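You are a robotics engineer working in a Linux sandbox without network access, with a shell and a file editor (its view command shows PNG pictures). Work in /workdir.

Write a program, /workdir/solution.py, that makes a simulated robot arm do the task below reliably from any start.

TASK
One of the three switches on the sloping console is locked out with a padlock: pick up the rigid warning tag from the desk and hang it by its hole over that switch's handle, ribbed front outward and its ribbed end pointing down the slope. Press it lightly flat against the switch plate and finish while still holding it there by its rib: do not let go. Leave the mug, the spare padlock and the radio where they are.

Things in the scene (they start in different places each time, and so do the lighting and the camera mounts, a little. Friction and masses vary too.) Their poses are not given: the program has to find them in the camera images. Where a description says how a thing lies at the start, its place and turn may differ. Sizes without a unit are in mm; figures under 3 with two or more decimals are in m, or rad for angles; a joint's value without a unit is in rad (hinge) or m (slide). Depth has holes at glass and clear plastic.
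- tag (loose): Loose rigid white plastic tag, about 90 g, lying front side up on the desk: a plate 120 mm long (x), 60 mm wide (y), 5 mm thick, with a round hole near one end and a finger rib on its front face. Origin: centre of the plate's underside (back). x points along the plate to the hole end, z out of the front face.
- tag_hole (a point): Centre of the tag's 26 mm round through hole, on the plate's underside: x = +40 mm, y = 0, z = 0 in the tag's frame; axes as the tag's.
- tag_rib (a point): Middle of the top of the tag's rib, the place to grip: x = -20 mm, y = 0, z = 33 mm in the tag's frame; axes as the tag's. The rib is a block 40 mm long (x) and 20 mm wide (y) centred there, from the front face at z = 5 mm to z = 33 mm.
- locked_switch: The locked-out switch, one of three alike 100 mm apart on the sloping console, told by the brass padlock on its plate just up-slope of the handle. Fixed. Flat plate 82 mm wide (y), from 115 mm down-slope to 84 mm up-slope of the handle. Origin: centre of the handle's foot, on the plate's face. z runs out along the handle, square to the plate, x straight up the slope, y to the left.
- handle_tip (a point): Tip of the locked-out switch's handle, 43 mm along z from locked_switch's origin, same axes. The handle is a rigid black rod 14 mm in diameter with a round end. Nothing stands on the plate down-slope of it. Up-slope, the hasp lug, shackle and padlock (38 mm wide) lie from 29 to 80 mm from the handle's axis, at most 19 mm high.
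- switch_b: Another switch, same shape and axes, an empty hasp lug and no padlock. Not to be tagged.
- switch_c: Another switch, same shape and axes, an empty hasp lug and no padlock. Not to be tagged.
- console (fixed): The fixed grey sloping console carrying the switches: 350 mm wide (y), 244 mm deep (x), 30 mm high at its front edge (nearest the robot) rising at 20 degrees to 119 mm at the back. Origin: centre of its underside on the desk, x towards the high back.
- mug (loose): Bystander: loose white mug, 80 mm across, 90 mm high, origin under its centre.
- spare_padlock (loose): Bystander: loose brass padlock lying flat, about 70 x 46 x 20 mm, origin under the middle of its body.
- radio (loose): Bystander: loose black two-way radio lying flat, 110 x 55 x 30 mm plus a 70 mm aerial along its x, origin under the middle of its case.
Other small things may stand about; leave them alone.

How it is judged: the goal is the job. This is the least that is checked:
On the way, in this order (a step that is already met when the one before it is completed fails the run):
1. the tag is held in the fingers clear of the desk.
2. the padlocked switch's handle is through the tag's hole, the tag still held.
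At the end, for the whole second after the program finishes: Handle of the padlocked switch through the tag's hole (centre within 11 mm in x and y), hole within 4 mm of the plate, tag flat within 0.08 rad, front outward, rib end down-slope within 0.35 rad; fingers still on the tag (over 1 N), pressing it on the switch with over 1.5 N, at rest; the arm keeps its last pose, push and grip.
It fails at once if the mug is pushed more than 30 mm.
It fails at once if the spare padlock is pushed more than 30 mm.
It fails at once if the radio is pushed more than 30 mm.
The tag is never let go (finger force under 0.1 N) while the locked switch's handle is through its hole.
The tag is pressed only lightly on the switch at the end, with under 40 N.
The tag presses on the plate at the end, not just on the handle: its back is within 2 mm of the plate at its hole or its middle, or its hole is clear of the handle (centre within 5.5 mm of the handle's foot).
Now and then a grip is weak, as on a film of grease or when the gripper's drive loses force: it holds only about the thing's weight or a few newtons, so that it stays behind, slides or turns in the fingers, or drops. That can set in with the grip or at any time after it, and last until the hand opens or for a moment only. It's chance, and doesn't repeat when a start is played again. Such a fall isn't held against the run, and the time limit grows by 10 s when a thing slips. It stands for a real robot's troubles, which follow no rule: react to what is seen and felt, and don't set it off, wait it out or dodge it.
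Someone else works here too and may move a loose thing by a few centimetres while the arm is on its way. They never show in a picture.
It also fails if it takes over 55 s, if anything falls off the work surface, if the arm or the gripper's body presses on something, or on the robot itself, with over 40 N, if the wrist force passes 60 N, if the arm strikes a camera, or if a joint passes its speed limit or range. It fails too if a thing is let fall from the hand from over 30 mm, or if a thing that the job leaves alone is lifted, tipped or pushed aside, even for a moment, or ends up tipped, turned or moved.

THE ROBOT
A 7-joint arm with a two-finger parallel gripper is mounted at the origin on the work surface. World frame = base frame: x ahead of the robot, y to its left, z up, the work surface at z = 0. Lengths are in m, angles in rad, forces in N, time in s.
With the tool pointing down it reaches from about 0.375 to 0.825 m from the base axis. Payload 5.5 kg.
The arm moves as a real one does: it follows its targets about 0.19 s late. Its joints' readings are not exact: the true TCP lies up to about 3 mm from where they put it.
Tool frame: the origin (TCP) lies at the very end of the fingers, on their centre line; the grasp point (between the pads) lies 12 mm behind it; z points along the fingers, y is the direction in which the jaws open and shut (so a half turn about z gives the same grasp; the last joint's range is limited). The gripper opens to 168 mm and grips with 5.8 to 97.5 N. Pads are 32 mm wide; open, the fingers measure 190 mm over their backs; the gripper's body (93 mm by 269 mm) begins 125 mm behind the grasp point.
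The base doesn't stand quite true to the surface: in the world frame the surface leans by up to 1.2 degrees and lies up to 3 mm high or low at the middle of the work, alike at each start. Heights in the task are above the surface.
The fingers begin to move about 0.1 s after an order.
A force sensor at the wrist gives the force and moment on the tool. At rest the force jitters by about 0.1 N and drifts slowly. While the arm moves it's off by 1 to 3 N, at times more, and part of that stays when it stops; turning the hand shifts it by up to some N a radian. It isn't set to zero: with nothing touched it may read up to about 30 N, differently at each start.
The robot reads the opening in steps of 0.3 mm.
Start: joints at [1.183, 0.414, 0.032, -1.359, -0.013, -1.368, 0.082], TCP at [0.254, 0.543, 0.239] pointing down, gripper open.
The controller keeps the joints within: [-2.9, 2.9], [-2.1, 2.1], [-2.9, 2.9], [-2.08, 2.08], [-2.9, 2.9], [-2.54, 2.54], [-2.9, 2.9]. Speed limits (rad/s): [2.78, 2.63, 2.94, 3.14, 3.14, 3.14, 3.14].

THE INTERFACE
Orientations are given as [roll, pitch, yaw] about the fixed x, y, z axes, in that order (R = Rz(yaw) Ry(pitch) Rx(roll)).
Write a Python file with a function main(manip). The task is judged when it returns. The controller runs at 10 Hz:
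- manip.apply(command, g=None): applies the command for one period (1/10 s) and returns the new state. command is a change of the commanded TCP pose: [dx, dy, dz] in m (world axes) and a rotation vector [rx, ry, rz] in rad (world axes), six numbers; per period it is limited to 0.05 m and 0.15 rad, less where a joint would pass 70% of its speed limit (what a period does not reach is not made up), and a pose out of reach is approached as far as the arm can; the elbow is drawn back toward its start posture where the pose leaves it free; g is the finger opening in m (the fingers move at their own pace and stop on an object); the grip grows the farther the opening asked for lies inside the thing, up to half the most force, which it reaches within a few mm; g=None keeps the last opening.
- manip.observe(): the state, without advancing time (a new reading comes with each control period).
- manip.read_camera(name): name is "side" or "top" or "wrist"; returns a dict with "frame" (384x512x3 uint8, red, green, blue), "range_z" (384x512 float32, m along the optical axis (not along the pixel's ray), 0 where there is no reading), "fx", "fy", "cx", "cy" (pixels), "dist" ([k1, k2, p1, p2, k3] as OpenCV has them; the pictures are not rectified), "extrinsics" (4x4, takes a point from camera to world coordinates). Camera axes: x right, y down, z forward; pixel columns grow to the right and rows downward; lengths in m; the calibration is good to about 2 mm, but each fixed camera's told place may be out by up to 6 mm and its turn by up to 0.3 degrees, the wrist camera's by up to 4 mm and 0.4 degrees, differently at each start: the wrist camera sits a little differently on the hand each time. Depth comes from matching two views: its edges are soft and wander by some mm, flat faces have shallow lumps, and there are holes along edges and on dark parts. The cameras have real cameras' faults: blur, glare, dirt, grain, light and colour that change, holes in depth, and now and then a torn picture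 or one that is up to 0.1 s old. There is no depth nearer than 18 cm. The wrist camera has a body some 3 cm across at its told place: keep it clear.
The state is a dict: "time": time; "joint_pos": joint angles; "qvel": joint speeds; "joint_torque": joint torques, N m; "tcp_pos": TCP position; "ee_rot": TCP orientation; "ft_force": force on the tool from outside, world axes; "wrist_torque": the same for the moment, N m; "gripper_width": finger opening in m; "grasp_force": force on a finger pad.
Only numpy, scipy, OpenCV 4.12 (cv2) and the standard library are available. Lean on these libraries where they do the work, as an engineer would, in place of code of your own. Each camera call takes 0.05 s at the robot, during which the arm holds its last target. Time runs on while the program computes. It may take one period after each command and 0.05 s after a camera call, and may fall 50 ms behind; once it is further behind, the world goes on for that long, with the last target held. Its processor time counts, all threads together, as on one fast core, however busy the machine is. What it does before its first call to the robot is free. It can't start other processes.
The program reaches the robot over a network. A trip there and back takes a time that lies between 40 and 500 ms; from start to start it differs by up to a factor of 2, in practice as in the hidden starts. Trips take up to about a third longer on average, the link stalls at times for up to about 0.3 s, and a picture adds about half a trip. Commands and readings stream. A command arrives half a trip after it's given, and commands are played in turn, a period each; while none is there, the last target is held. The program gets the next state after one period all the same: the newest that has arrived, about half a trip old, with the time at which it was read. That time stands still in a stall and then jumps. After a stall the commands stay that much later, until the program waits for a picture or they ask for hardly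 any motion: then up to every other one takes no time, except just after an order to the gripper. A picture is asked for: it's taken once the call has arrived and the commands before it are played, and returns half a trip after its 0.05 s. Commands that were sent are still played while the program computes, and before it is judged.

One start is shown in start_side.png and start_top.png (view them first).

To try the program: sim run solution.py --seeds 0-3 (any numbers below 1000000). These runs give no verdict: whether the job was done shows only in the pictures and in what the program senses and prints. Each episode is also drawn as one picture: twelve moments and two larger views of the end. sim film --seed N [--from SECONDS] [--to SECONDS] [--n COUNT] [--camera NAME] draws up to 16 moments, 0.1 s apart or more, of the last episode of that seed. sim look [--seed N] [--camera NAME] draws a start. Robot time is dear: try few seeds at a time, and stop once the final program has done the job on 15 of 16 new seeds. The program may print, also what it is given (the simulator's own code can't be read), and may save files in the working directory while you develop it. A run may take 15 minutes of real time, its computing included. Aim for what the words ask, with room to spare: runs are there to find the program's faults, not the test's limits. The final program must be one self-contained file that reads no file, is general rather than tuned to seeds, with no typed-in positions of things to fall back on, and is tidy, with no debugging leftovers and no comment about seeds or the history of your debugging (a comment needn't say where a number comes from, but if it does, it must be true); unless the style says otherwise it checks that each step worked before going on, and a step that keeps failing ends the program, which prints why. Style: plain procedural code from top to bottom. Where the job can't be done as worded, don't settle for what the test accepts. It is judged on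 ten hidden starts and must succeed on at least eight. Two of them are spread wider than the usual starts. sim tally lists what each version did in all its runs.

View /workdir/start_side.png

View /workdir/start_top.png

```bash
cd /workdir; ls -la; sim --help; sim run --help; sim look --help; sim film --help; nproc; python3 -c "import numpy,scipy,cv2;print(numpy.__version__,scipy.__version__,cv2.__version__)"; python3 -c "import matplotlib"
```

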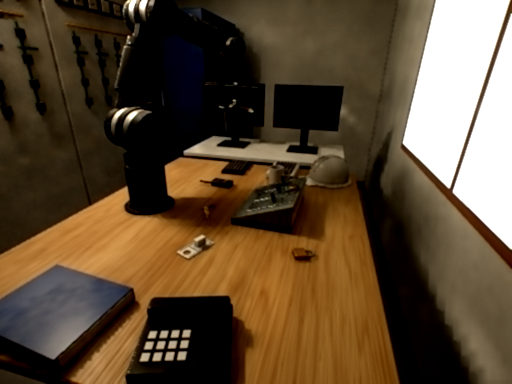

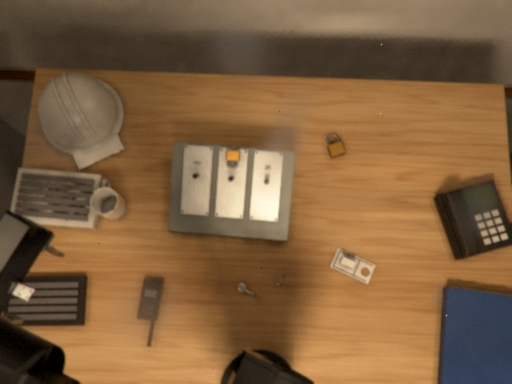

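```text
total 436
drwxr-xr-x  3 agent agent   4096 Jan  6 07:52 .
drwxr-xr-x 23 root  root    4096 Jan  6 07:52 ..
drwxr-xr-x  2 agent agent   4096 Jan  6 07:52 pics
-rw-r--r--  1 agent agent 187178 Jan  1  1970 start_side.png
-rw-r--r--  1 agent agent 243268 Jan  1  1970 start_top.png
usage: sim [-h] {run,look,film,tally} ...

positional arguments:
  {run,look,film,tally}

options:
  -h, --help            show this help message and exit
usage: sim run [-h] [--seeds SEEDS] [--film] program

positional arguments:
  program

options:
  -h, --help     show this help message and exit
  --seeds SEEDS
  --film
usage: sim look [-h] [--seed SEED] [--camera CAMERA]

options:
  -h, --help       show this help message and exit
  --seed SEED
  --camera CAMERA
usage: sim film [-h] [--seed SEED] [--from START] [--to STOP] [--n N]
                [--camera CAMERA]

options:
  -h, --help       show this help message and exit
  --seed SEED
  --from START
  --to STOP
  --n N
  --camera CAMERA
4
2.3.5 1.16.1 4.12.0
Traceback (most recent call last):
  File "<string>", line 1, in <module>
    import matplotlib
ModuleNotFoundError: No module named 'matplotlib'
```

```bash
cd /workdir; ls pics; for s in 1 2 3 4 5 6; do sim look --seed $s --camera top; done; sim look --seed 1 --camera wrist; sim tally
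mkdir -p data; cat > probe.py <<'E'
import numpy as np, pickle, time
def main(manip):
    s=manip.observe(); print(s)
    out={'s':s}
    for n in ['top','side','wrist']:
        c=manip.read_camera(n); out[n]=c
        print(n,{k:v for k,v in c.items() if k not in('frame','range_z')}, manip.observe()['time'])
    pickle.dump(out,open('/workdir/data/p_%d.pkl'%int(time.time()*1000),'wb'))
E
sim run probe.py --seeds 0-1; ls data pics
```

```text
picture: /workdir/pics/look_1.png
picture: /workdir/pics/look_2.png
picture: /workdir/pics/look_3.png
picture: /workdir/pics/look_4.png
picture: /workdir/pics/look_5.png
picture: /workdir/pics/look_6.png
picture: /workdir/pics/look_7.png
no runs yet
seed 0: ran (2.25 s)
  peaks (forces smoothed over 0.04 s; joint_speed as a share of its limit): {'wrist_N': 0.04, 'joint_speed': 0.0}
  printed:
    {'time': 0.0, 'joint_pos': array([ 1.18247697,  0.41456365,  0.0321583 , -1.35974828, -0.01313034,
           -1.36842201,  0.08151664]), 'qvel': array([-0.00071929, -0.00027517, -0.00064615, -0.00052409,  0.0001598 ,
            0.0025267 ,  0.0001277 ]), 'joint_torque': array([ 1.48590404e+00, -7.03800924e+01, -3.01046374e+00,  3.53153218e+01,
           -2.00400899e+00, -1.17040098e-02,  3.74710485e-03]), 'tcp_pos': array([0.25421276, 0.54319829, 0.23800509]), 'ee_rot': array([-3.14157766e+00,  9.37700093e-04,  1.13304756e+00]), 'ft_force': array([ 2.22947848,  4.11604192, -6.88358835]), 'wrist_torque': array([ 0.09143004, -0.12769196, -0.04969673]), 'grasp_force': 0.0, 'gripper_width': 0.167832}
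    top {'fx': 491.6266666666666, 'fy': 491.6266666666666, 'cx': 260.72666666666663, 'cy': 203.44666666666666, 'dist': array([-0.0057,  0.    ,  0.    ,  0.    ,  0.    ]), 'extrinsics': array([[-2.22196304e-02, -9.72710642e-01,  2.30955179e-01,
             1.89978227e-01],
           [-9.99752587e-01,  2.18557325e-02, -4.13426283e-03,
            -1.07430155e-04],
           [-1.02625316e-03, -2.30989899e-01, -9.72955607e-01,
             1.43932424e+00],
           [ 0.00000000e+00,  0.00000000e+00,  0.00000000e+00,
             1.00000000e+00]])} 0.2333
    side {'fx': 279.75466666666665, 'fy': 279.584, 'cx': 256.57733333333334, 'cy': 195.42533333333333, 'dist': array([0., 0., 0., 0., 0.]), 'extrinsics': array([[ 0.97422166,  0.11300348, -0.19524954,  0.73205757],
           [ 0.2236455 , -0.3703153 ,  0.90158154, -1.03063955],
           [ 0.02957796, -0.92200694, -0.3860419 ,  0.54324184],
           [ 0.        ,  0.        ,  0.        ,  1.        ]])} 0.5417
    wrist {'fx': 389.84000000000003, 'fy': 389.84000000000003, 'cx': 249.34, 'cy': 167.74, 'dist': array([ 0.16, -0.22,  0.  ,  0.  ,  0.  ]), 'extrinsics': array([[ 9.05702985e-01, -4.15780629e-01, -8.26351728e-02,
             2.98575523e-01],
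           [-4.23912785e-01, -8.88221296e-01, -1.77090033e-01,
             5.97770088e-01],
           [ 2.32285246e-04,  1.95421078e-01, -9.80719403e-01,
             4.74139613e-01],
           [ 0.00000000e+00,  0.00000000e+00,  0.00000000e+00,
             1.00000000e+00]])} 0.8583
seed 1: ran (1.98 s)
  peaks (forces smoothed over 0.04 s; joint_speed as a share of its limit): {'wrist_N': 0.04, 'joint_speed': 0.0}
  printed:
    {'time': 0.0, 'joint_pos': array([ 1.18248764,  0.41457343,  0.03214342, -1.3597589 , -0.01312733,
           -1.36839379,  0.08149555]), 'qvel': array([-6.15001253e-04, -1.03026841e-05,  7.14548780e-04,  9.29026097e-05,
            2.49327999e-04,  1.98534122e-03,  3.32024696e-04]), 'joint_torque': array([ 1.48645447e+00, -7.03759966e+01, -3.00849476e+00,  3.53201973e+01,
           -2.00036055e+00, -1.01309559e-02,  3.68297646e-03]), 'tcp_pos': array([0.25421514, 0.54320214, 0.23799552]), 'ee_rot': array([-3.14157971e+00,  9.29868307e-04,  1.13306522e+00]), 'ft_force': array([ 0.56625198, -4.04444878, -1.77827772]), 'wrist_torque': array([-0.03682929,  0.00456449, -0.0488997 ]), 'grasp_force': 0.0, 'gripper_width': 0.167832}
    top {'fx': 491.6266666666666, 'fy': 491.6266666666666, 'cx': 260.72666666666663, 'cy': 203.44666666666666, 'dist': array([-0.0057,  0.    ,  0.    ,  0.    ,  0.    ]), 'extrinsics': array([[-3.63832456e-02, -9.70773173e-01,  2.37225011e-01,
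             1.72043096e-01],
           [-9.99300039e-01,  3.74085506e-02, -1.79413645e-04,
             1.05004336e-02],
           [-8.70007386e-03, -2.37065490e-01, -9.71454714e-01,
             1.46000133e+00],
           [ 0.00000000e+00,  0.00000000e+00,  0.00000000e+00,
             1.00000000e+00]])} 0.1667
    side {'fx': 279.75466666666665, 'fy': 279.584, 'cx': 256.57733333333334, 'cy': 195.42533333333333, 'dist': array([0., 0., 0., 0., 0.]), 'extrinsics': array([[ 0.97763197,  0.07869909, -0.19504407,  0.73132816],
           [ 0.21023711, -0.39215354,  0.89555344, -1.01628628],
           [-0.00600798, -0.91652717, -0.3999273 ,  0.55762396],
           [ 0.        ,  0.        ,  0.        ,  1.        ]])} 0.3917
    wrist {'fx': 389.84000000000003, 'fy': 389.84000000000003, 'cx': 249.34, 'cy': 167.74, 'dist': array([ 0.16, -0.22,  0.  ,  0.  ,  0.  ]), 'extrinsics': array([[ 9.05703027e-01, -4.15780555e-01, -8.26350898e-02,
             2.98569201e-01],
           [-4.23912696e-01, -8.88221423e-01, -1.77089612e-01,
             5.97773672e-01],
           [ 2.32159974e-04,  1.95420661e-01, -9.80719487e-01,
             4.74145310e-01],
           [ 0.00000000e+00,  0.00000000e+00,  0.00000000e+00,
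             1.00000000e+00]])} 0.625
2 run
data:
p_1799222014923.pkl
p_1799222015748.pkl

pics:
look_1.png
look_2.png
look_3.png
look_4.png
look_5.png
look_6.png
look_7.png
```

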